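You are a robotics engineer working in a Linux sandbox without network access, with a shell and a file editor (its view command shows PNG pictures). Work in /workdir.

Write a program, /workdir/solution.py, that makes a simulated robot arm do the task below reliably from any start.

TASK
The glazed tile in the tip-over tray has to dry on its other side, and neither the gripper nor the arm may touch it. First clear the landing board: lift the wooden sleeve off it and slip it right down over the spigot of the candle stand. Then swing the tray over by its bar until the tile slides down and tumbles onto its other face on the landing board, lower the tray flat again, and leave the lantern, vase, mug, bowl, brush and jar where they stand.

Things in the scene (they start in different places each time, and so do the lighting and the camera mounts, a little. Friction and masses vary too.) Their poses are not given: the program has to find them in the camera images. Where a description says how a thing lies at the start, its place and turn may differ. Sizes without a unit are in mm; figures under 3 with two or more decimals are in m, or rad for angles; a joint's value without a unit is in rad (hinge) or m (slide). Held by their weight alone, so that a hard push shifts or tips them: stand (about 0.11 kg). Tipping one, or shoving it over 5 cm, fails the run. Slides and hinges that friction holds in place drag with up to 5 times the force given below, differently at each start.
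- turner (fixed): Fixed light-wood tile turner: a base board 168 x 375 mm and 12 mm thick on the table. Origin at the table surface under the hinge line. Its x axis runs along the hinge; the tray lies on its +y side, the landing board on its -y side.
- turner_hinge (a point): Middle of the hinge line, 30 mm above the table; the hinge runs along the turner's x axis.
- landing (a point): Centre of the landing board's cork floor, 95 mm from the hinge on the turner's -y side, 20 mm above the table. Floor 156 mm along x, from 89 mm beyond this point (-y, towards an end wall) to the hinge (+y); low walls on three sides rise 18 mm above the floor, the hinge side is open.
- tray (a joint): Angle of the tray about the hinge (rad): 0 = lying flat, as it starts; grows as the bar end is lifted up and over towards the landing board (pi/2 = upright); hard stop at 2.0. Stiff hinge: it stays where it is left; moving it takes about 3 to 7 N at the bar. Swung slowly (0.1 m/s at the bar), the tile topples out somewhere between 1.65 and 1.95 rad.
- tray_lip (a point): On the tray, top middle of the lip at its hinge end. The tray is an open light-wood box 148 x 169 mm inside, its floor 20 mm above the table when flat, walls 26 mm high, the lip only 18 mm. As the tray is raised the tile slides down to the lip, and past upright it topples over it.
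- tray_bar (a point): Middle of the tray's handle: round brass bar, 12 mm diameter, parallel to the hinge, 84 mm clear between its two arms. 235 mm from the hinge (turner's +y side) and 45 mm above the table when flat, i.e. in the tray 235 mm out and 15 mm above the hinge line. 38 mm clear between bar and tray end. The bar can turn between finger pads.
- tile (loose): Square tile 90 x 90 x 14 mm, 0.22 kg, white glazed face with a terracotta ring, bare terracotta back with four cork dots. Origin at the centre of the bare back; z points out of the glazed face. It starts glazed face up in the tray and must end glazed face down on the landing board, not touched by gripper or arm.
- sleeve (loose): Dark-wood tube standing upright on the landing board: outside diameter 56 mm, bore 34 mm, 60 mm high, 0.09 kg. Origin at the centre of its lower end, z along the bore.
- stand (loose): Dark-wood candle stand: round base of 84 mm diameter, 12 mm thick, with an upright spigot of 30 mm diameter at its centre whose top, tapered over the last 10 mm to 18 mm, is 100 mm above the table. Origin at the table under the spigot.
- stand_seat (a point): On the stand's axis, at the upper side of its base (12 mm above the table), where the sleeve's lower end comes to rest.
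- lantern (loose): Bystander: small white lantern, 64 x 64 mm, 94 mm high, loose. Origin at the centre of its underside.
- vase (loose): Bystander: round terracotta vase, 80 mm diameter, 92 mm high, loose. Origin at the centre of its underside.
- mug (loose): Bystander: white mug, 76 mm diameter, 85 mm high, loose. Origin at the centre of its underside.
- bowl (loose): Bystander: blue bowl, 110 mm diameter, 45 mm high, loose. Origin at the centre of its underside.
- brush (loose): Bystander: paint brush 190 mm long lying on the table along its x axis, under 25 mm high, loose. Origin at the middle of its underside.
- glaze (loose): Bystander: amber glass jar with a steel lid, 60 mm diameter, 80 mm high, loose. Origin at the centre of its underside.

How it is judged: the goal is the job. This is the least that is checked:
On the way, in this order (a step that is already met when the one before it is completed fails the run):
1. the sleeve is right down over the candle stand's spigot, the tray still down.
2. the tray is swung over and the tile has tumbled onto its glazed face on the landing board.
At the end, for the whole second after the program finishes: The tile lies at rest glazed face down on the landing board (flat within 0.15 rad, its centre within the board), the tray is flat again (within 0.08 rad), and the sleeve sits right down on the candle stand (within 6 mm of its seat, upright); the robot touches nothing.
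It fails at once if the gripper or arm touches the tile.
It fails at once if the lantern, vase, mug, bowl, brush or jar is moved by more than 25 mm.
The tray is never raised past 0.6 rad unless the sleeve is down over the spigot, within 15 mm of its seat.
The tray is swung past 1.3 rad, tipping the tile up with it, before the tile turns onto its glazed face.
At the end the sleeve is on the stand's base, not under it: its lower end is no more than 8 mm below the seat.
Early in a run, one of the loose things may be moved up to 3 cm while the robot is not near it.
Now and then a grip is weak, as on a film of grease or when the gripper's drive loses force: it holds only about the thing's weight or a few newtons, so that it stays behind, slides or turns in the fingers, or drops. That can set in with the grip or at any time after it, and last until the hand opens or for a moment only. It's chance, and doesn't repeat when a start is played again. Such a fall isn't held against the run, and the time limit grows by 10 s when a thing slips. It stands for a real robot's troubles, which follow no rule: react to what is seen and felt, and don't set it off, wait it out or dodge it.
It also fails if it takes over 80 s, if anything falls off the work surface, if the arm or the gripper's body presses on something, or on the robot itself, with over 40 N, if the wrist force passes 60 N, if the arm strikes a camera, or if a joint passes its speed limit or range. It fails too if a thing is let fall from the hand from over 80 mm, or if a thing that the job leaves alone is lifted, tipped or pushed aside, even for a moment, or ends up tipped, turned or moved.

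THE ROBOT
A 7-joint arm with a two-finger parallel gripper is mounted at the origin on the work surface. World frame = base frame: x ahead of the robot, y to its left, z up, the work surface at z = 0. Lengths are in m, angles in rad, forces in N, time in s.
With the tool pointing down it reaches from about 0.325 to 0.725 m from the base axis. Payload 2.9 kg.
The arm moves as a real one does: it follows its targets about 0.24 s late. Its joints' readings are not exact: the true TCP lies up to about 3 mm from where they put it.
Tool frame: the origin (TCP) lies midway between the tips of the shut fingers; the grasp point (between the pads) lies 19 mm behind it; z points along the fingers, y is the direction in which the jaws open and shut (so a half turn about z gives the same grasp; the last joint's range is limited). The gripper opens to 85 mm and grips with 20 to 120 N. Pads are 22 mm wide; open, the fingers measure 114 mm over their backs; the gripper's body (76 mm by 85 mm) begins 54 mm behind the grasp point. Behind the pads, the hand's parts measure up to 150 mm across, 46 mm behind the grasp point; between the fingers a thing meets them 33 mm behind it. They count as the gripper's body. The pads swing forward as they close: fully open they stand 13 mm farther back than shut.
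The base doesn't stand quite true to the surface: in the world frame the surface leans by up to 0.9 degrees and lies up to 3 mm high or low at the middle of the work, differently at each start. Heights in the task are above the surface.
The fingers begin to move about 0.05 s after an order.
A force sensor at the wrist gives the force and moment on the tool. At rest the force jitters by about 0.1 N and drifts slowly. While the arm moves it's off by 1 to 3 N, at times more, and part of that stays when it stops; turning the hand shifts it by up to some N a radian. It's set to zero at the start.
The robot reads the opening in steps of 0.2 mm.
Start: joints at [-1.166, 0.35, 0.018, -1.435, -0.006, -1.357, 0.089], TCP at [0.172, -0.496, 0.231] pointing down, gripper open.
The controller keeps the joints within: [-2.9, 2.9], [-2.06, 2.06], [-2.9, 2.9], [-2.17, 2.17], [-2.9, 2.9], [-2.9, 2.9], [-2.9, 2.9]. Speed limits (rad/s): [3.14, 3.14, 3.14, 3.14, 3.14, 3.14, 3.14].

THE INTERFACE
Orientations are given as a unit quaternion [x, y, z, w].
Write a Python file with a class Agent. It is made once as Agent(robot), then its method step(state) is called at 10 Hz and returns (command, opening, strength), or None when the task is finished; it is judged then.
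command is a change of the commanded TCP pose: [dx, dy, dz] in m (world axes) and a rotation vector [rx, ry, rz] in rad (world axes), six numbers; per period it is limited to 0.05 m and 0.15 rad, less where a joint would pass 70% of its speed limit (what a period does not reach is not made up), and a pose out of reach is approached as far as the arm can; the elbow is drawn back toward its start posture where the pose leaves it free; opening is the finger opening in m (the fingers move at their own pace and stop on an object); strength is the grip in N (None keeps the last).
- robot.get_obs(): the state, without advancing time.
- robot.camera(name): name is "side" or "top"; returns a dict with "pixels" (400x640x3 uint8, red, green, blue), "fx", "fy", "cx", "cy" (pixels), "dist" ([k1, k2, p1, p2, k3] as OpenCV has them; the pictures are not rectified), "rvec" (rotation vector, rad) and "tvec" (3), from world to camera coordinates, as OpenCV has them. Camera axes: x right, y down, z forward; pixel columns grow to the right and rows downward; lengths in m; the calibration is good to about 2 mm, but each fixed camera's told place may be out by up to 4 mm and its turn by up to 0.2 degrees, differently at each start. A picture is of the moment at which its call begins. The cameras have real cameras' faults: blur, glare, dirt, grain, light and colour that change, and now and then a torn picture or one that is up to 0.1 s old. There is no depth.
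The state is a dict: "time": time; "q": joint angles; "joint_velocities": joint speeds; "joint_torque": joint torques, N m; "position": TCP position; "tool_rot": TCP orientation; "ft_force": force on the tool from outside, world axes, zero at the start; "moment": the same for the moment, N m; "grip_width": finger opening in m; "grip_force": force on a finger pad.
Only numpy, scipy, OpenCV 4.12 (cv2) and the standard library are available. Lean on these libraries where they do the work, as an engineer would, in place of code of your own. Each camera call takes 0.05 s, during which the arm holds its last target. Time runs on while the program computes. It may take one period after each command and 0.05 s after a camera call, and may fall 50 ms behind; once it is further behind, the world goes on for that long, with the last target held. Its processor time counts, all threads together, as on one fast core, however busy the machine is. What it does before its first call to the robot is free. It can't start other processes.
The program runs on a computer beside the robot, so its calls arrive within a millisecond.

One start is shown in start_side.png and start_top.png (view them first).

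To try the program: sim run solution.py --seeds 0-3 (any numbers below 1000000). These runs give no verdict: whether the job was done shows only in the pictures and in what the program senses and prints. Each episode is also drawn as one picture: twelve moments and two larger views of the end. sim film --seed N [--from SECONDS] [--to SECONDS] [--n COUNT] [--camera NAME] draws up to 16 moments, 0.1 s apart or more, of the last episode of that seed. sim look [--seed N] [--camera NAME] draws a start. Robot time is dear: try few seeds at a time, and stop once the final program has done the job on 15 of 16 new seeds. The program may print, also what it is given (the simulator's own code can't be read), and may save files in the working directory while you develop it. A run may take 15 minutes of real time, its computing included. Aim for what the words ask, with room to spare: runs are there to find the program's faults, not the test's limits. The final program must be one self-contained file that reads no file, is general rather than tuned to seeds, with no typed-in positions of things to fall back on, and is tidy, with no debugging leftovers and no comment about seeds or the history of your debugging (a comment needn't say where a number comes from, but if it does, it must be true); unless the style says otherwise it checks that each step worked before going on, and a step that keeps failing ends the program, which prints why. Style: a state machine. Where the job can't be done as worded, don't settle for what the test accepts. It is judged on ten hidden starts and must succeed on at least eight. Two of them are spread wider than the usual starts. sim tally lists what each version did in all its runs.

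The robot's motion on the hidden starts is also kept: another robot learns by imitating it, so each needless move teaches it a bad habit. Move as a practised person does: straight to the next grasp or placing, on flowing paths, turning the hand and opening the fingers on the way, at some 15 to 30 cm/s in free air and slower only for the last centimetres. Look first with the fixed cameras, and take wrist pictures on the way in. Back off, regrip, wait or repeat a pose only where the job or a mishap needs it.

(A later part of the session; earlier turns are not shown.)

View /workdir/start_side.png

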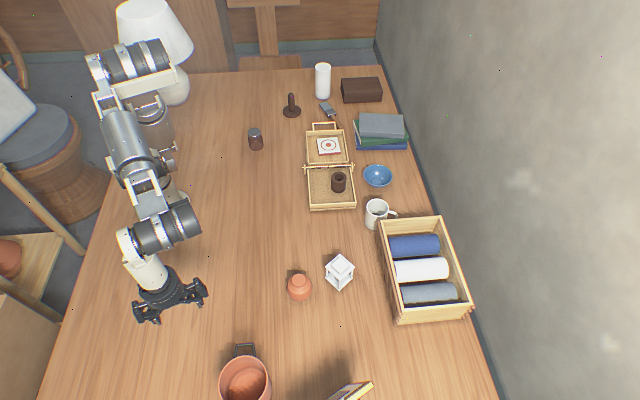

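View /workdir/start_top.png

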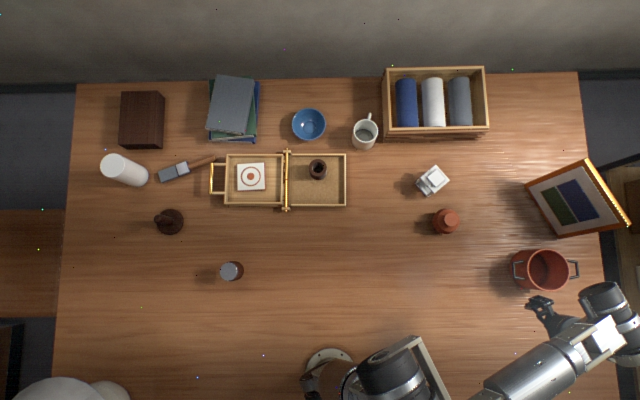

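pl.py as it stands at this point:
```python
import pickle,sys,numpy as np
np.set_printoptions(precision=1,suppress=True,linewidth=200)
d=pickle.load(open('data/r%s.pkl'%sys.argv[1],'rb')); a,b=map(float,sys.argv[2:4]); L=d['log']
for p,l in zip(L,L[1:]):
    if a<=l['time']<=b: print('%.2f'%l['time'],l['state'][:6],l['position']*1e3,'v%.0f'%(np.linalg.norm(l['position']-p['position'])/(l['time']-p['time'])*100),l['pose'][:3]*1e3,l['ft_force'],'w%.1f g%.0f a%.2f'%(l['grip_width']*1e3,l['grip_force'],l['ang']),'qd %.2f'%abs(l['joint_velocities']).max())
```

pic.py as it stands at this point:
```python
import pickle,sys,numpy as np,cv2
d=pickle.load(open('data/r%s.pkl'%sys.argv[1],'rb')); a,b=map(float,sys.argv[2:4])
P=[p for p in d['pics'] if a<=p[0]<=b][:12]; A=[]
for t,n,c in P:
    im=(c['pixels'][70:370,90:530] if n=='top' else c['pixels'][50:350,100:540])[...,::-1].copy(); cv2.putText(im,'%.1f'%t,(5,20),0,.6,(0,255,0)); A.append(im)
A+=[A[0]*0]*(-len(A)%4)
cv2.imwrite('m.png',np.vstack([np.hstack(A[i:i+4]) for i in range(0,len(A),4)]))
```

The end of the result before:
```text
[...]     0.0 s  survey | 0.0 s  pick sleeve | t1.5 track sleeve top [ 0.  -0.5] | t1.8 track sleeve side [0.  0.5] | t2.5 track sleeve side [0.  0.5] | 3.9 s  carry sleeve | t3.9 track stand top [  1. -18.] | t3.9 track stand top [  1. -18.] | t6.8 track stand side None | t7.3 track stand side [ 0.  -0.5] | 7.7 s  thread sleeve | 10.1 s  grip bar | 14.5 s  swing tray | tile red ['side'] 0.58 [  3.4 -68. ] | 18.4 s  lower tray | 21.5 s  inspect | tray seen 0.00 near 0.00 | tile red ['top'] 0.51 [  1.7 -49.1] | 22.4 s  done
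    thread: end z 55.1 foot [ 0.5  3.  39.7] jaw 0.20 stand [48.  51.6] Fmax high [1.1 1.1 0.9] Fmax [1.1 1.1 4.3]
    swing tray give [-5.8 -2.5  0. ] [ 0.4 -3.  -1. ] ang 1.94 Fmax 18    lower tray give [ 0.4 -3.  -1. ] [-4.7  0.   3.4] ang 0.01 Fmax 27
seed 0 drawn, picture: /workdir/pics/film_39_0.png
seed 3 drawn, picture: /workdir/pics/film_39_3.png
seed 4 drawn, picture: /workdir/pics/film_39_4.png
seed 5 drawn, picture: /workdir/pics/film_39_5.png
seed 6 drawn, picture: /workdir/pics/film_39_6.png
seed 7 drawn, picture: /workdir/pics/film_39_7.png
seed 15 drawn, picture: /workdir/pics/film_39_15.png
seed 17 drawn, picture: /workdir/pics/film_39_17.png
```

```bash
cd /workdir; python3 pl.py 0 6.8 14.5; python3 pl.py 0 17 25 | awk 'NR%2'; python3 pl.py 7 4.4 6.5;  python3 pl.py 5 3 10; python3 pic.py 0 4 12
```

View /workdir/m.png

```text
6.88 carry  [406.4 280.  178.8] v10 [408.1 294.1 155.7] [-0.1  0.2  1. ] w53.6 g53 a0.00 qd 0.17
6.98 thread [404.9 287.2 173.6] v9 [408.1 294.1 151.7] [-0.8  0.8 -0.2] w53.6 g53 a0.00 qd 0.14
7.08 thread [406.2 290.3 169.5] v5 [408.1 294.1 147.7] [-0.5  0.3  0.1] w53.6 g53 a0.00 qd 0.12
7.18 thread [406.2 290.9 164.9] v5 [408.1 294.1 147.7] [-0.8  0.5  0.1] w53.6 g53 a0.00 qd 0.10
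7.28 thread [405.8 290.6 160.1] v5 [408.1 294.1 147.7] [-0.4  0.  -0.7] w53.6 g53 a0.00 qd 0.10
7.38 thread [405.7 290.1 156.9] v3 [408.1 294.1 147.7] [-0.6  0.1 -0.3] w53.6 g53 a0.00 qd 0.09
7.48 thread [405.7 289.9 155.3] v2 [408.1 294.1 147.7] [-0.4  0.  -0.4] w53.6 g53 a0.00 qd 0.09
7.58 thread [405.1 290.1 154.3] v1 [408.7 295.2 147.7] [-0.2  0.2 -0.4] w53.6 g53 a0.00 qd 0.08
7.68 thread [404.5 289.9 153.5] v1 [409.4 296.2 147.7] [-0.7  0.1 -0.2] w53.6 g53 a0.00 qd 0.07
7.78 thread [403.8 289.7 152.5] v1 [410.3 297.2 147.7] [-0.3  0.4 -0.4] w53.6 g53 a0.00 qd 0.07
7.88 thread [403.2 289.6 151.4] v1 [411.4 298.3 147.7] [-0.8 -0.1 -0.3] w53.6 g53 a0.00 qd 0.07
7.98 thread [404.6 291.2 152. ] v2 [412.6 299.4 147.7] [-0.9 -0.1 -0.3] w53.6 g53 a0.00 qd 0.07
8.08 thread [406.2 293.  152.6] v2 [413.5 300.1 143.7] [-0.5  0.3 -0.2] w53.6 g53 a0.00 qd 0.07
8.18 thread [407.8 294.5 152.8] v2 [413.5 300.1 139.7] [-0.5  0.3 -0.1] w53.6 g53 a0.00 qd 0.06
8.28 thread [408.5 295.2 151.8] v1 [413.5 300.1 135.7] [-0.4  0.1 -0.2] w53.6 g53 a0.00 qd 0.06
8.38 thread [408.5 295.2 149.3] v2 [413.5 300.1 131.7] [-1.1 -0.4  0. ] w53.6 g53 a0.00 qd 0.07
8.48 thread [409.8 296.3 146.7] v3 [413.5 300.1 127.7] [-0.7 -0.2  0. ] w53.6 g53 a0.00 qd 0.09
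8.58 thread [411.3 297.7 144.2] v3 [413.5 300.1 123.7] [-0.6  0.1 -0.6] w53.6 g53 a0.00 qd 0.09
8.68 thread [411.8 297.9 141.4] v3 [411.8 297.9 144.9] [-0.8  0.5 10.3] w53.6 g54 a0.00 qd 0.06
8.78 thread [410.1 296.7 136.4] v5 [411.8 297.9 153.1] [-0.1 -0.1 -1.9] w53.6 g53 a0.00 qd 0.05
8.88 thread [409.9 296.4 136.4] v0 [411.8 297.9 155.7] [ 1.1  1.6 -1.7] w53.6 g53 a0.00 qd 0.15
8.98 thread [406.4 293.  141.4] v7 [411.8 297.9 155.7] [-1.2 -0.8 -0.4] w53.6 g53 a0.00 qd 0.18
9.08 thread [407.7 293.9 150.1] v9 [411.8 297.9 155.7] [-1.2 -0.5  0.4] w53.6 g53 a0.00 qd 0.10
9.18 thread [408.4 294.5 155.6] v6 [404.8 294.1 151.7] [-0.4 -0.1  0. ] w53.6 g53 a0.00 qd 0.08
9.33 thread [408.1 294.3 159.1] v2 [398.2 290.6 147.7] [-0.1  0.1 -0.3] w53.6 g53 a0.00 qd 0.04
9.43 thread [407.4 294.2 161. ] v2 [398.2 290.6 147.7] [0.  0.6 1.2] w53.6 g53 a0.00 qd 0.09
9.53 thread [402.9 291.8 159.1] v5 [398.2 290.6 147.7] [-0.4 -0.  -0.6] w53.6 g53 a0.00 qd 0.18
9.63 thread [398.9 289.6 156.6] v5 [398.2 290.6 143.7] [-0.2 -0.3 -0.2] w53.6 g53 a0.00 qd 0.12
9.73 thread [396.7 288.3 155. ] v3 [398.2 290.6 139.7] [-0.6 -0.2 -0.3] w53.6 g53 a0.00 qd 0.07
9.83 thread [395.7 287.7 153.1] v2 [398.2 290.6 135.7] [-0.5  0.1 -0.2] w53.6 g53 a0.00 qd 0.07
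9.93 thread [395.3 287.5 151.4] v2 [398.2 290.6 131.7] [-0.9  0.1 -0.3] w53.6 g53 a0.00 qd 0.08
10.03 thread [395.3 287.5 149.3] v2 [398.2 290.6 127.7] [-0.5  0.7 -0.3] w53.6 g53 a0.00 qd 0.09
10.13 thread [395.  287.3 145. ] v4 [398.2 290.6 123.7] [-0.2  0.4 -0.9] w53.6 g53 a0.00 qd 0.09
10.23 thread [395.  287.1 141.8] v3 [395.  287.1 145.3] [-2.7 -0.  14.7] w53.6 g55 a0.00 qd 0.09
10.33 thread [395.5 287.1 141.4] v1 [395.  287.1 153.3] [-7.1 -2.2 30.2] w53.6 g56 a0.00 qd 0.04
10.43 thread [395.4 287.1 141.6] v0 [395.  287.1 155.7] [-1.4  0.3 13. ] w53.6 g54 a0.00 qd 0.03
10.53 thread [391.3 283.9 143.2] v5 [395.  287.1 155.7] [-0.7 -0.4 -0. ] w53.6 g53 a0.00 qd 0.22
10.63 thread [389.5 281.9 149. ] v6 [395.  287.1 155.7] [-0.  -0.9 -0.2] w53.6 g53 a0.00 qd 0.11
10.73 thread [390.3 282.6 154.6] v6 [395.  287.1 155.7] [-0.3 -0.3  0.1] w53.6 g53 a0.00 qd 0.06
10.83 thread [390.8 282.9 157.8] v3 [396.2 288.4 155. ] [-0.8 -0.2 -0.3] w53.6 g53 a0.00 qd 0.04
10.93 thread [391.  283.1 159.5] v2 [397.4 289.6 153.9] [-0.6 -0.2 -0.4] w53.6 g53 a0.00 qd 0.02
11.03 thread [391.5 283.7 160.5] v1 [398.5 290.6 152.5] [-0.6 -0.3 -0.4] w53.6 g53 a0.00 qd 0.03
11.13 thread [392.6 284.7 161.7] v2 [399.2 291.4 150.7] [-0.8 -0.3 -0.3] w53.6 g53 a0.00 qd 0.04
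11.23 thread [393.6 285.7 162.2] v2 [399.6 291.8 148.7] [-0.7  0.4 -0. ] w53.6 g53 a0.00 qd 0.05
11.33 thread [393.9 286.1 160.4] v2 [407.  294.9 148.7] [-1.  -0.1 -0.4] w53.6 g53 a0.00 qd 0.06
11.48 thread [395.  287.2 157. ] v2 [409.1 295.7 148.7] [-0.9 -0.  -0.8] w53.6 g53 a0.00 qd 0.06
11.58 thread [397.5 288.9 155.8] v3 [409.1 295.7 148.7] [-0.8  0.1 -0.5] w53.6 g53 a0.00 qd 0.10
11.68 thread [400.6 291.5 155. ] v4 [409.1 295.7 148.7] [-0.6 -0.3  0.2] w53.6 g53 a0.00 qd 0.09
11.78 thread [403.6 293.  154.6] v3 [411.2 296.8 148.7] [-0.3 -0.3 -0.2] w53.6 g53 a0.00 qd 0.05
11.88 thread [405.  293.1 154.5] v1 [412.6 297.5 148.7] [-0.7 -0.2 -0.5] w53.6 g53 a0.00 qd 0.03
11.98 thread [405.9 293.2 154.4] v1 [413.6 298.1 148.7] [-0.4 -0.1 -0.3] w53.6 g53 a0.00 qd 0.05
12.08 thread [407.2 293.5 154.4] v1 [414.4 298.8 144.7] [-0.4  0.  -0.4] w53.6 g53 a0.00 qd 0.05
12.18 thread [408.5 293.9 154.3] v1 [414.4 298.8 140.7] [-0.5  0.  -0.1] w53.6 g53 a0.00 qd 0.04
12.28 thread [409.2 294.1 153.1] v1 [414.4 298.8 136.7] [-0.6  0.4 -0.3] w53.6 g53 a0.00 qd 0.05
12.38 thread [409.8 294.  150.8] v2 [414.4 298.8 132.7] [-0.9  0.3 -0.4] w53.6 g53 a0.00 qd 0.09
12.48 thread [411.8 295.1 148.6] v3 [414.4 298.8 128.7] [-0.8  0.5 -0.1] w53.6 g53 a0.00 qd 0.09
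12.58 thread [413.3 295.7 145.6] v3 [414.4 298.8 124.7] [-0.3  0.4 -0.1] w53.6 g53 a0.00 qd 0.09
12.68 thread [412.5 295.3 140.9] v5 [414.4 298.8 120.7] [-0.8 -0.3 -0.4] w53.6 g53 a0.00 qd 0.10
12.78 thread [411.6 295.  136.5] v5 [414.4 298.8 115. ] [-1.1  0.2  0.2] w53.6 g53 a0.00 qd 0.06
12.88 thread [410.7 294.6 132.2] v4 [414.4 298.8 105.9] [-1.2  0.1  0.3] w53.6 g53 a0.00 qd 0.13
12.98 thread [410.7 294.9 127.4] v5 [414.4 298.8  94.9] [-0.8 -0.5  0.3] w53.6 g53 a0.00 qd 0.14
13.08 thread [410.8 295.  121.1] v6 [414.4 298.8  83.9] [-0.1 -0.   0.4] w53.6 g53 a0.00 qd 0.18
13.18 thread [410.8 295.1 112.8] v8 [414.4 298.8  72.9] [-0.8  0.2  0.3] w53.6 g53 a0.00 qd 0.22
13.28 thread [410.8 295.2 103.2] v10 [414.4 298.8  64.8] [-1.  -0.1 -0.7] w53.6 g53 a0.00 qd 0.25
13.38 thread [410.8 295.2  92.8] v10 [414.4 298.8  60.1] [-0.5 -0.1 -0.6] w53.6 g53 a0.00 qd 0.24
13.48 thread [410.8 295.3  83.1] v10 [414.4 298.8  57.4] [-1.2  0.5 -0.4] w53.6 g53 a0.00 qd 0.21
13.58 thread [410.8 295.2  75.2] v8 [414.4 298.8  54.9] [-0.6 -0.  -0.5] w53.6 g53 a0.00 qd 0.16
13.68 thread [410.8 295.2  69.6] v6 [414.4 298.8  52.4] [-0.3  0.1 -0.4] w53.6 g53 a0.00 qd 0.11
13.78 thread [410.8 295.2  65.5] v4 [414.4 298.8  49.9] [-0.7 -0.   0. ] w53.6 g53 a0.00 qd 0.09
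13.88 thread [410.8 295.2  62.2] v3 [414.4 298.8  47.4] [-1.1 -0.1 -0.3] w53.6 g53 a0.00 qd 0.07
13.98 thread [410.8 295.2  59.4] v3 [414.4 298.8  44.9] [-1.1  0.1  0.5] w53.6 g53 a0.00 qd 0.06
14.08 thread [410.8 295.2  56.7] v3 [414.4 298.8  42.4] [-0.8  0.3  0.3] w53.6 g53 a0.00 qd 0.06
14.18 thread [410.9 295.1  54.2] v2 [410.9 295.1  54.2] [-0.7 -0.  13.2] w53.6 g55 a0.00 qd 0.04
14.28 thread [411.7 295.7  52.4] v2 [410.9 295.1  54.2] [-0.3  0.  -0.2] w59.5 g0 a0.00 qd 0.18
14.38 grip b [410.7 294.8  51.5] v2 [410.9 295.1  57.7] [0.4 0.5 0.1] w71.6 g0 a0.00 qd 0.03
14.48 grip b [408.8 293.   53.2] v3 [410.9 295.1  68.2] [-0.7  0.1  0.8] w72.0 g0 a0.00 qd 0.07
17.08 grip b [555.2 275.4  22.1] v3 [561.7 282.1  12.9] [-0.9 -0.9  1.6] w34.0 g0 a0.00 qd 0.05
17.28 grip b [556.1 279.5  18.7] v4 [561.7 282.1  12.9] [ 1.5  6.7 -1.9] w13.2 g4 a0.00 qd 0.09
17.48 swing  [556.4 280.1  18.7] v0 [553.  276.9  26.4] [-4.4  3.7  4.1] w10.6 g65 a-0.00 qd 0.01
17.68 swing  [556.3 280.1  19.2] v0 [551.5 273.2  56.7] [ 3.   7.4 -7.5] w10.6 g64 a-0.00 qd 0.07
17.88 swing  [555.9 278.1  39.8] v13 [549.6 265.6  88.1] [10.8  8.8 -7.6] w10.6 g64 a0.09 qd 0.22
18.08 swing  [553.9 272.1  68.5] v15 [547.  254.1 118.3] [14.8  8.6 -5.6] w10.6 g63 a0.21 qd 0.28
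18.28 swing  [550.5 262.   98.4] v16 [542.9 238.4 146.4] [12.5  5.9 -6.1] w10.6 g62 a0.34 qd 0.27
18.48 swing  [545.7 248.2 126.9] v16 [537.1 219.2 171.9] [ 8.6  3.9 -6.3] w10.6 g61 a0.47 qd 0.24
18.68 swing  [539.4 230.3 153.8] v16 [529.6 196.8 194.1] [ 3.1  2.  -8.9] w10.6 g61 a0.61 qd 0.24
18.88 swing  [531.6 207.8 179.8] v18 [520.6 171.2 212.1] [ -0.6  -0.  -14.8] w10.6 g59 a0.76 qd 0.27
19.08 swing  [522.5 181.3 202.5] v18 [510.5 143.1 225.4] [ -3.5  -1.9 -20.1] w10.6 g58 a0.92 qd 0.26
19.28 swing  [513.3 154.7 219.4] v16 [499.6 113.3 233.6] [ -2.9  -3.2 -27. ] w10.6 g58 a1.05 qd 0.23
19.48 swing  [504.3 128.5 231.4] v15 [489.9  85.3 236.6] [ -0.2  -3.2 -27.7] w10.4 g58 a1.18 qd 0.26
19.68 swing  [495.  101.4 239.7] v15 [482.1  61.5 235.2] [  4.7   0.1 -29.3] w10.4 g58 a1.30 qd 0.25
19.88 swing  [486.5  76.8 243.8] v12 [476.1  41.3 232.3] [  7.3   1.5 -21.9] w10.4 g59 a1.41 qd 0.20
20.08 swing  [480.6  59.3 244.9] v10 [470.5  22.1 228.8] [  8.4   3.6 -11.7] w10.4 g59 a1.48 qd 0.22
20.28 swing  [474.3  40.8 244.5] v10 [464.2   3.4 225.2] [ 2.5  5.9 -1.1] w10.4 g59 a1.56 qd 0.21
20.48 swing  [467.9  22.  242.4] v10 [457.5 -14.7 220.9] [-2.5  7.4  7.3] w10.4 g60 a1.64 qd 0.20
20.68 swing  [461.3   3.  238.7] v10 [450.8 -32.4 214.9] [-2.3  6.4  4.4] w10.4 g59 a1.72 qd 0.21
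20.88 swing  [454.8 -15.4 233.3] v10 [444.6 -48.9 207. ] [-1.1  4.6 -1.8] w10.4 g59 a1.80 qd 0.22
21.08 swing  [448.5 -33.3 225.7] v10 [444.5 -48.7 206.6] [-0.8  5.4  0.6] w10.4 g59 a1.89 qd 0.17
21.28 swing  [445.8 -41.2 221.6] v3 [444.4 -48.5 206.4] [-0.3  7.4  1.2] w10.4 g59 a1.92 qd 0.05
21.53 lower  [444.8 -44.1 220.2] v1 [454.7 -18.7 218.4] [ 0.9  7.3 -1.5] w10.4 g59 a1.94 qd 0.01
21.73 lower  [446.2 -39.8 222.6] v5 [469.1  20.8 226.8] [ 3.9 -1.7 -8.6] w10.4 g58 a1.92 qd 0.29
21.93 lower  [453.4 -19.  232. ] v11 [483.7  62.2 228.4] [-5.1 -7.3  5.3] w10.4 g60 a1.82 qd 0.41
22.13 lower  [465.   13.8 241.5] v19 [496.2 103.3 224.5] [-22.1  -7.9  28.8] w10.4 g64 a1.68 qd 0.44
22.33 lower  [481.3  60.1 244.9] v26 [507.6 143.4 214.4] [-17.9  -1.   34.7] w10.4 g66 a1.48 qd 0.44
22.53 lower  [496.2 103.3 238.9] v20 [519.9 180.3 194.9] [-6.3 -1.2 23.8] w10.4 g66 a1.29 qd 0.39
22.73 lower  [510.  143.3 224.8] v22 [531.2 212.8 167.8] [-1.9 -0.7 19.3] w10.4 g67 a1.10 qd 0.34
22.93 lower  [522.9 180.7 202.7] v23 [540.8 239.9 134.3] [-0.   1.2 14.7] w10.4 g69 a0.92 qd 0.33
23.13 lower  [534.3 213.9 173.3] v22 [548.3 260.5  95.7] [ 1.9  1.3 12.7] w10.4 g70 a0.73 qd 0.34
23.33 lower  [543.6 240.8 138.5] v23 [552.9 272.8  59.1] [ 3.3  1.8 11. ] w10.4 g72 a0.54 qd 0.35
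23.53 lower  [550.3 260.5 100.9] v21 [555.1 277.7  36.9] [4.3 4.1 8.6] w10.4 g74 a0.36 qd 0.29
23.73 lower  [553.7 271.   70.9] v14 [556.  279.6  23.5] [1.1 0.  7.6] w10.4 g75 a0.23 qd 0.20
23.93 lower  [555.2 275.6  51.5] v9 [556.3 280.3  14.9] [-0.4 -0.8  6.6] w10.4 g76 a0.15 qd 0.13
24.13 lower  [555.9 277.8  38.9] v6 [556.4 280.6   6.8] [-1.3 -0.2  7. ] w10.4 g76 a0.09 qd 0.09
24.33 lower  [556.3 279.   29.7] v4 [556.5 280.7  -0.1] [-1.4 -0.7  7.3] w10.4 g77 a0.05 qd 0.08
24.53 lower  [556.5 279.7  21.9] v4 [556.5 280.7  -0.1] [-1.  -0.5  7.1] w10.4 g77 a0.02 qd 0.06
24.73 lower  [556.6 280.   18.1] v1 [556.5 280.7  -0.1] [-1.5  0.2  6.9] w10.4 g77 a0.01 qd 0.02
24.93 inspec [555.7 281.4  16.7] v2 [556.7 279.9  18.1] [-2.1  1.6 -0.5] w16.4 g0 a0.01 qd 0.09
4.47 pick s [519.3  19.4  58.3] v3 [526.7  24.7  55.8] [ 0.   0.  -0.3] w79.4 g0 a0.00 qd 0.06
4.58 pick s [521.1  20.2  58.4] v2 [526.7  24.7  55.8] [-0.4  0.1  0.2] w65.8 g0 a0.00 qd 0.06
4.67 pick s [522.4  20.4  59.4] v2 [526.7  24.7  55.8] [-0.4 -0.8  0.3] w53.4 g54 a0.00 qd 0.08
4.78 carry  [522.7  20.7  59. ] v1 [526.7  24.7  59.3] [-0.2  0.1  1.6] w53.4 g54 a0.00 qd 0.06
5.03 carry  [521.9  20.6  58.6] v0 [519.7  20.8  77.7] [ 0.1 -0.   0.1] w54.7 g4 a0.00 qd 0.03
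5.12 carry  [521.3  20.6  59.1] v1 [513.2  17.2  97.2] [ 0.3  0.2 -0.1] w54.7 g3 a0.00 qd 0.08
5.22 carry  [517.9  19.3  63. ] v5 [513.1  16.6 117.4] [ 0.1  0.1 -1.1] w54.7 g3 a0.00 qd 0.19
5.33 carry  [514.5  16.8  76.7] v14 [512.4  11.9 138.3] [-0.8 -0.4 -0.7] w54.3 g2 a0.00 qd 0.30
5.42 find s [511.7  14.7  94.3] v18 [511.7  14.7  94.3] [-0.4 -0.1 -0.4] w40.5 g0 a0.00 qd 0.38
5.53 find s [510.6  13.  112. ] v18 [511.7  14.7  94.3] [-0.6  0.6  2.9] w45.9 g0 a0.00 qd 0.22
5.62 find s [510.2  11.  114.9] v4 [511.7  14.7  94.3] [-0.4 -0.3 -0.9] w60.6 g0 a0.00 qd 0.16
5.72 find s [510.7  10.2 111. ] v4 [511.7  14.7  97.8] [-0.5  0.1 -0.1] w71.8 g0 a0.00 qd 0.16
5.83 find s [509.   10.7 105.1] v6 [511.7  14.7 108.3] [-1.2 -0.2 -0. ] w72.0 g0 a0.00 qd 0.09
5.92 find s [508.1  10.6 102.7] v3 [511.7  14.7 124.4] [-0.6 -0.2 -0.6] w72.0 g0 a0.00 qd 0.05
6.03 find s [506.7  10.6 102.7] v1 [511.7  14.7 135.6] [ 0.2  0.  -0.1] w72.0 g0 a0.00 qd 0.16
6.12 find s [503.3  10.2 107.5] v6 [511.7  14.7 139.8] [-1.1 -0.2 -1.4] w72.0 g0 a0.00 qd 0.25
6.22 find s [505.6  10.4 119.6] v12 [511.7  14.7 140. ] [-1.   0.2  0.4] w72.0 g0 a0.00 qd 0.22
6.33 find s [506.8  10.5 130.2] v11 [511.7  14.7 140. ] [-0.5 -0.2  0.6] w72.0 g0 a0.00 qd 0.18
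6.42 pick s [507.   10.6 136.6] v6 [510.9  15.4 143.3] [-0.3  0.1  0.5] w72.0 g0 a0.00 qd 0.10
3.07 pick s [ 496.1 -165.9   74.2] v9 [ 499.6 -162.4   58.3] [-0.2 -0.4  0.2] w85.0 g0 a0.00 qd 0.14
3.17 pick s [ 495.6 -166.6   69.1] v5 [ 499.6 -162.4   58.3] [ 0.1 -0.6  0.8] w85.0 g0 a0.00 qd 0.08
3.27 pick s [ 495.3 -167.5   66.7] v3 [ 500.7 -161.    55.9] [-0.4 -0.1  1.1] w85.0 g0 a0.00 qd 0.06
3.37 pick s [ 495.2 -167.2   65.3] v1 [ 502.  -159.6   53.8] [-0. -0.  1.] w85.0 g0 a0.00 qd 0.05
3.47 pick s [ 495.2 -166.5   63.7] v2 [ 503.3 -158.4   52.2] [-0.6 -0.3  0.5] w85.0 g0 a0.00 qd 0.06
3.57 pick s [ 495.5 -165.2   61.6] v2 [ 504.6 -157.5   51.1] [ 0.1 -0.3  0.7] w85.0 g0 a0.00 qd 0.06
3.67 pick s [ 495.7 -163.8   59.4] v3 [ 504.6 -157.5   51.1] [-0.1  0.   0.3] w85.0 g0 a0.00 qd 0.06
3.77 pick s [ 495.8 -162.4   57.2] v3 [ 504.6 -157.5   51.1] [-0.  -0.6  0.4] w79.4 g0 a0.00 qd 0.06
3.87 pick s [ 497.  -161.7   56.5] v2 [ 504.6 -157.5   51.1] [ 0.2 -0.3  0.4] w65.8 g0 a0.00 qd 0.04
3.97 pick s [ 498.6 -161.7   57.5] v2 [ 504.6 -157.5   51.1] [ 0.4 -0.4  2.3] w53.6 g52 a0.00 qd 0.25
4.07 carry  [ 499.3 -161.8   57.2] v1 [ 504.6 -157.5   54.7] [-0.1 -0.2  4.6] w53.6 g53 a0.00 qd 0.04
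4.32 carry  [ 499.3 -161.8   57.1] v0 [ 497.2 -154.3   73. ] [-0.4 -0.5  4.4] w53.6 g53 a0.00 qd 0.02
4.42 carry  [ 499.3 -161.6   57.2] v0 [ 489.9 -151.2   92.6] [ 0.1 -0.6  1.3] w53.6 g53 a0.00 qd 0.03
4.52 carry  [ 497.1 -160.    60.8] v5 [ 482.6 -148.3  112.7] [-0.8  0.3 -1.2] w53.6 g53 a0.00 qd 0.22
4.62 carry  [ 493.6 -158.5   75.1] v15 [ 478.4 -150.1  133.5] [ 0.5  0.6 -0.9] w53.6 g53 a0.00 qd 0.33
4.72 carry  [ 488.6 -156.3   93. ] v19 [ 479.2 -160.8  153.3] [-0.1  0.5  0.4] w53.6 g53 a0.00 qd 0.35
4.82 carry  [ 481.1 -154.6  110.8] v19 [ 480.7 -179.5  167.1] [-0.8  0.8 -1.9] w53.6 g53 a0.00 qd 0.51
4.92 carry  [ 477.7 -156.4  130. ] v20 [ 482.7 -205.   173.3] [-0.5  1.4 -1.1] w53.6 g53 a0.00 qd 0.44
5.02 carry  [ 477.3 -164.6  147.8] v20 [ 484.9 -232.8  173.8] [-0.4  1.5 -0.5] w53.6 g53 a0.00 qd 0.41
5.12 carry  [ 478.  -180.1  161.9] v21 [ 487.1 -260.7  173.8] [ 0.6  1.4 -0.6] w53.6 g53 a0.00 qd 0.40
5.22 carry  [ 480.1 -201.5  173.4] v24 [ 489.3 -288.6  173.8] [ 0.4 -0.2  1. ] w53.6 g53 a0.00 qd 0.43
5.37 carry  [ 482.1 -237.3  179.3] v24 [ 493.  -330.   173.8] [-0.3  0.2 -0.4] w53.6 g53 a0.00 qd 0.38
5.47 carry  [ 483.7 -258.8  181. ] v22 [ 494.9 -355.1  173.2] [-0.6  0.9 -1.2] w53.6 g53 a0.00 qd 0.48
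5.57 carry  [ 487.1 -286.2  182. ] v28 [ 496.6 -375.7  171.7] [ 1.  -0.5 -0.5] w53.6 g53 a0.00 qd 0.62
5.67 carry  [ 489.  -316.2  182. ] v30 [ 497.7 -390.   168.9] [-0.1 -1.2 -0.4] w53.6 g53 a0.00 qd 0.61
5.77 carry  [ 490.4 -343.4  181.3] v27 [ 498.2 -395.7  164.3] [ 0.1 -0.   0.8] w53.6 g53 a0.00 qd 0.55
5.92 carry  [ 489.5 -378.2  179. ] v23 [ 498.3 -395.5  153.9] [-0.8 -1.9  1. ] w53.6 g53 a0.00 qd 0.33
6.02 carry  [ 490.1 -389.5  176.5] v12 [ 498.3 -395.5  149.8] [-0.5 -1.3  0.2] w53.6 g53 a0.00 qd 0.18
6.12 thread [ 491.6 -393.3  170.4] v7 [ 498.3 -395.5  145.8] [-0.1  0.4 -0.6] w53.6 g53 a0.00 qd 0.13
6.22 thread [ 492.6 -396.2  164. ] v7 [ 498.3 -395.5  141.8] [-0.5 -0.2 -0.3] w53.6 g53 a0.00 qd 0.11
6.32 thread [ 494.6 -398.5  159.9] v5 [ 498.3 -395.5  141.8] [-0.6  0.1 -0.5] w53.6 g53 a0.00 qd 0.10
6.42 thread [ 496.1 -399.2  156.1] v4 [ 498.3 -395.5  141.8] [ 0.2 -0.2 -0.2] w53.6 g53 a0.00 qd 0.08
6.52 thread [ 496.4 -397.8  151.9] v4 [ 498.3 -395.5  141.8] [ 0.3 -0.3 -0.6] w53.6 g53 a0.00 qd 0.05
6.62 thread [ 497.5 -395.9  149.7] v3 [ 498.3 -395.5  137.8] [ 0.9  1.1 -0.5] w53.6 g53 a0.00 qd 0.03
6.72 thread [ 496.  -397.4  148.6] v2 [ 498.3 -395.5  137.8] [-0.5 -0.6  0.6] w53.6 g53 a0.00 qd 0.03
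6.82 thread [ 494.8 -398.6  146.9] v2 [ 498.9 -395.   137.8] [-0.  -0.2 -0.1] w53.6 g53 a0.00 qd 0.04
6.92 thread [ 494.2 -399.1  145.2] v2 [ 499.8 -394.2  137.8] [-0.1 -0.1 -0.4] w53.6 g53 a0.00 qd 0.02
7.02 thread [ 494.  -399.3  144.3] v1 [ 500.8 -393.3  137.8] [ 0.  -0.1 -0.3] w53.6 g53 a0.00 qd 0.01
7.12 thread [ 494.3 -399.1  143.9] v1 [ 501.9 -392.3  137.8] [-0.2 -0.3 -0.1] w53.6 g53 a0.00 qd 0.02
7.22 thread [ 494.5 -398.9  143.6] v0 [ 502.9 -391.4  137.8] [-0.1 -0.3 -0.1] w53.6 g53 a0.00 qd 0.02
7.32 thread [ 494.8 -398.6  143.3] v0 [ 503.8 -390.6  137.8] [-0.3 -0.2 -0. ] w53.6 g53 a0.00 qd 0.03
7.42 thread [ 495.6 -397.7  143. ] v1 [ 504.7 -389.8  137.8] [-0.3 -0.4  0.1] w53.6 g53 a0.00 qd 0.02
7.52 thread [ 496.8 -396.3  142.8] v2 [ 505.4 -389.2  133.8] [-0.1  0.  -0. ] w53.6 g53 a0.00 qd 0.03
7.62 thread [ 497.8 -395.   142.5] v2 [ 505.4 -389.2  129.8] [-0.1 -0.5 -0.2] w53.6 g53 a0.00 qd 0.02
7.72 thread [ 498.7 -393.9  141.7] v2 [ 505.4 -389.2  125.8] [-0.2 -0.1 -0.1] w53.6 g53 a0.00 qd 0.02
7.82 thread [ 500.5 -394.1  140.3] v2 [ 505.4 -389.2  121.8] [-0.  -0.3  0. ] w53.6 g53 a0.00 qd 0.09
7.92 thread [ 501.1 -393.8  137. ] v3 [ 505.4 -389.2  117.8] [ 0.5 -0.3 -0.1] w53.6 g53 a0.00 qd 0.08
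8.02 thread [ 501.1 -393.4  133. ] v4 [ 505.4 -389.2  113.8] [ 0.4  0.4 -0.2] w53.6 g53 a0.00 qd 0.08
8.12 thread [ 501.1 -393.1  128.9] v4 [ 505.4 -389.2  107.4] [ 0.2 -0.5 -0.1] w53.6 g53 a0.00 qd 0.09
8.22 thread [ 501.1 -393.2  125. ] v4 [ 505.4 -389.2   97.4] [-0.3 -0.6 -0. ] w53.6 g53 a0.00 qd 0.09
8.32 thread [ 501.4 -392.9  120. ] v5 [ 505.4 -389.2   86.4] [ 0.1 -0.4  0.3] w53.6 g53 a0.00 qd 0.12
8.42 thread [ 501.7 -392.5  113.3] v7 [ 505.4 -389.2   75.4] [-0.  -0.2 -0.4] w53.6 g53 a0.00 qd 0.16
8.52 thread [ 501.8 -392.3  104.6] v9 [ 505.4 -389.2   64.4] [-0.4  0.2 -0.2] w53.6 g53 a0.00 qd 0.20
8.62 thread [ 501.5 -392.6   94.7] v10 [ 505.4 -389.2   57.4] [-0.1  1.   0.3] w53.6 g53 a0.00 qd 0.21
8.72 thread [ 501.2 -392.8   84.3] v10 [ 505.4 -389.2   53.4] [ 1.2 -0.5 -0.1] w53.6 g53 a0.00 qd 0.21
8.82 thread [ 501.1 -392.8   74.8] v9 [ 505.4 -389.2   50.9] [0. 0. 0.] w53.6 g53 a0.00 qd 0.17
8.92 thread [ 500.8 -393.1   67.6] v7 [ 505.4 -389.2   48.4] [ 0.1 -0.  -0.2] w53.6 g53 a0.00 qd 0.13
9.02 thread [ 500.8 -393.2   62.4] v5 [ 505.4 -389.2   45.9] [-0.4  0.  -0.1] w53.6 g53 a0.00 qd 0.09
9.12 thread [ 500.8 -393.2   58.6] v4 [ 505.4 -389.2   43.4] [-0.2  0.3  0.4] w53.6 g53 a0.00 qd 0.07
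9.22 thread [ 500.8 -393.3   55.5] v3 [ 505.4 -389.2   40.9] [-0.1  0.  -0. ] w53.6 g53 a0.00 qd 0.06
9.32 thread [ 500.8 -393.3   52.7] v3 [ 505.4 -389.2   38.4] [0.2 0.1 0.4] w53.6 g53 a0.00 qd 0.05
9.42 thread [ 500.8 -393.3   50.1] v3 [ 505.4 -389.2   35.9] [-0.1  0.2 -0. ] w53.6 g53 a0.00 qd 0.05
9.52 thread [ 500.8 -393.2   47.5] v3 [ 505.4 -389.2   33.4] [ 0.  -0.4 -0.1] w53.6 g53 a0.00 qd 0.05
9.62 thread [ 500.8 -393.3   46.1] v1 [ 500.8 -393.3   46.1] [-0.2  0.7  8.2] w53.6 g53 a0.00 qd 0.02
9.72 thread [ 501.3 -393.8   43.9] v2 [ 500.8 -393.3   46.1] [ 1.  -0.2  0.1] w59.3 g0 a0.00 qd 0.11
9.82 grip b [ 500.1 -393.2   43.5] v1 [ 500.8 -393.3   49.6] [0.  0.4 1.8] w71.6 g0 a0.00 qd 0.04
9.92 grip b [ 497.8 -394.3   43.5] v3 [ 500.8 -393.3   60.1] [ 0.1 -0.1  1.1] w72.0 g0 a0.00 qd 0.05
```

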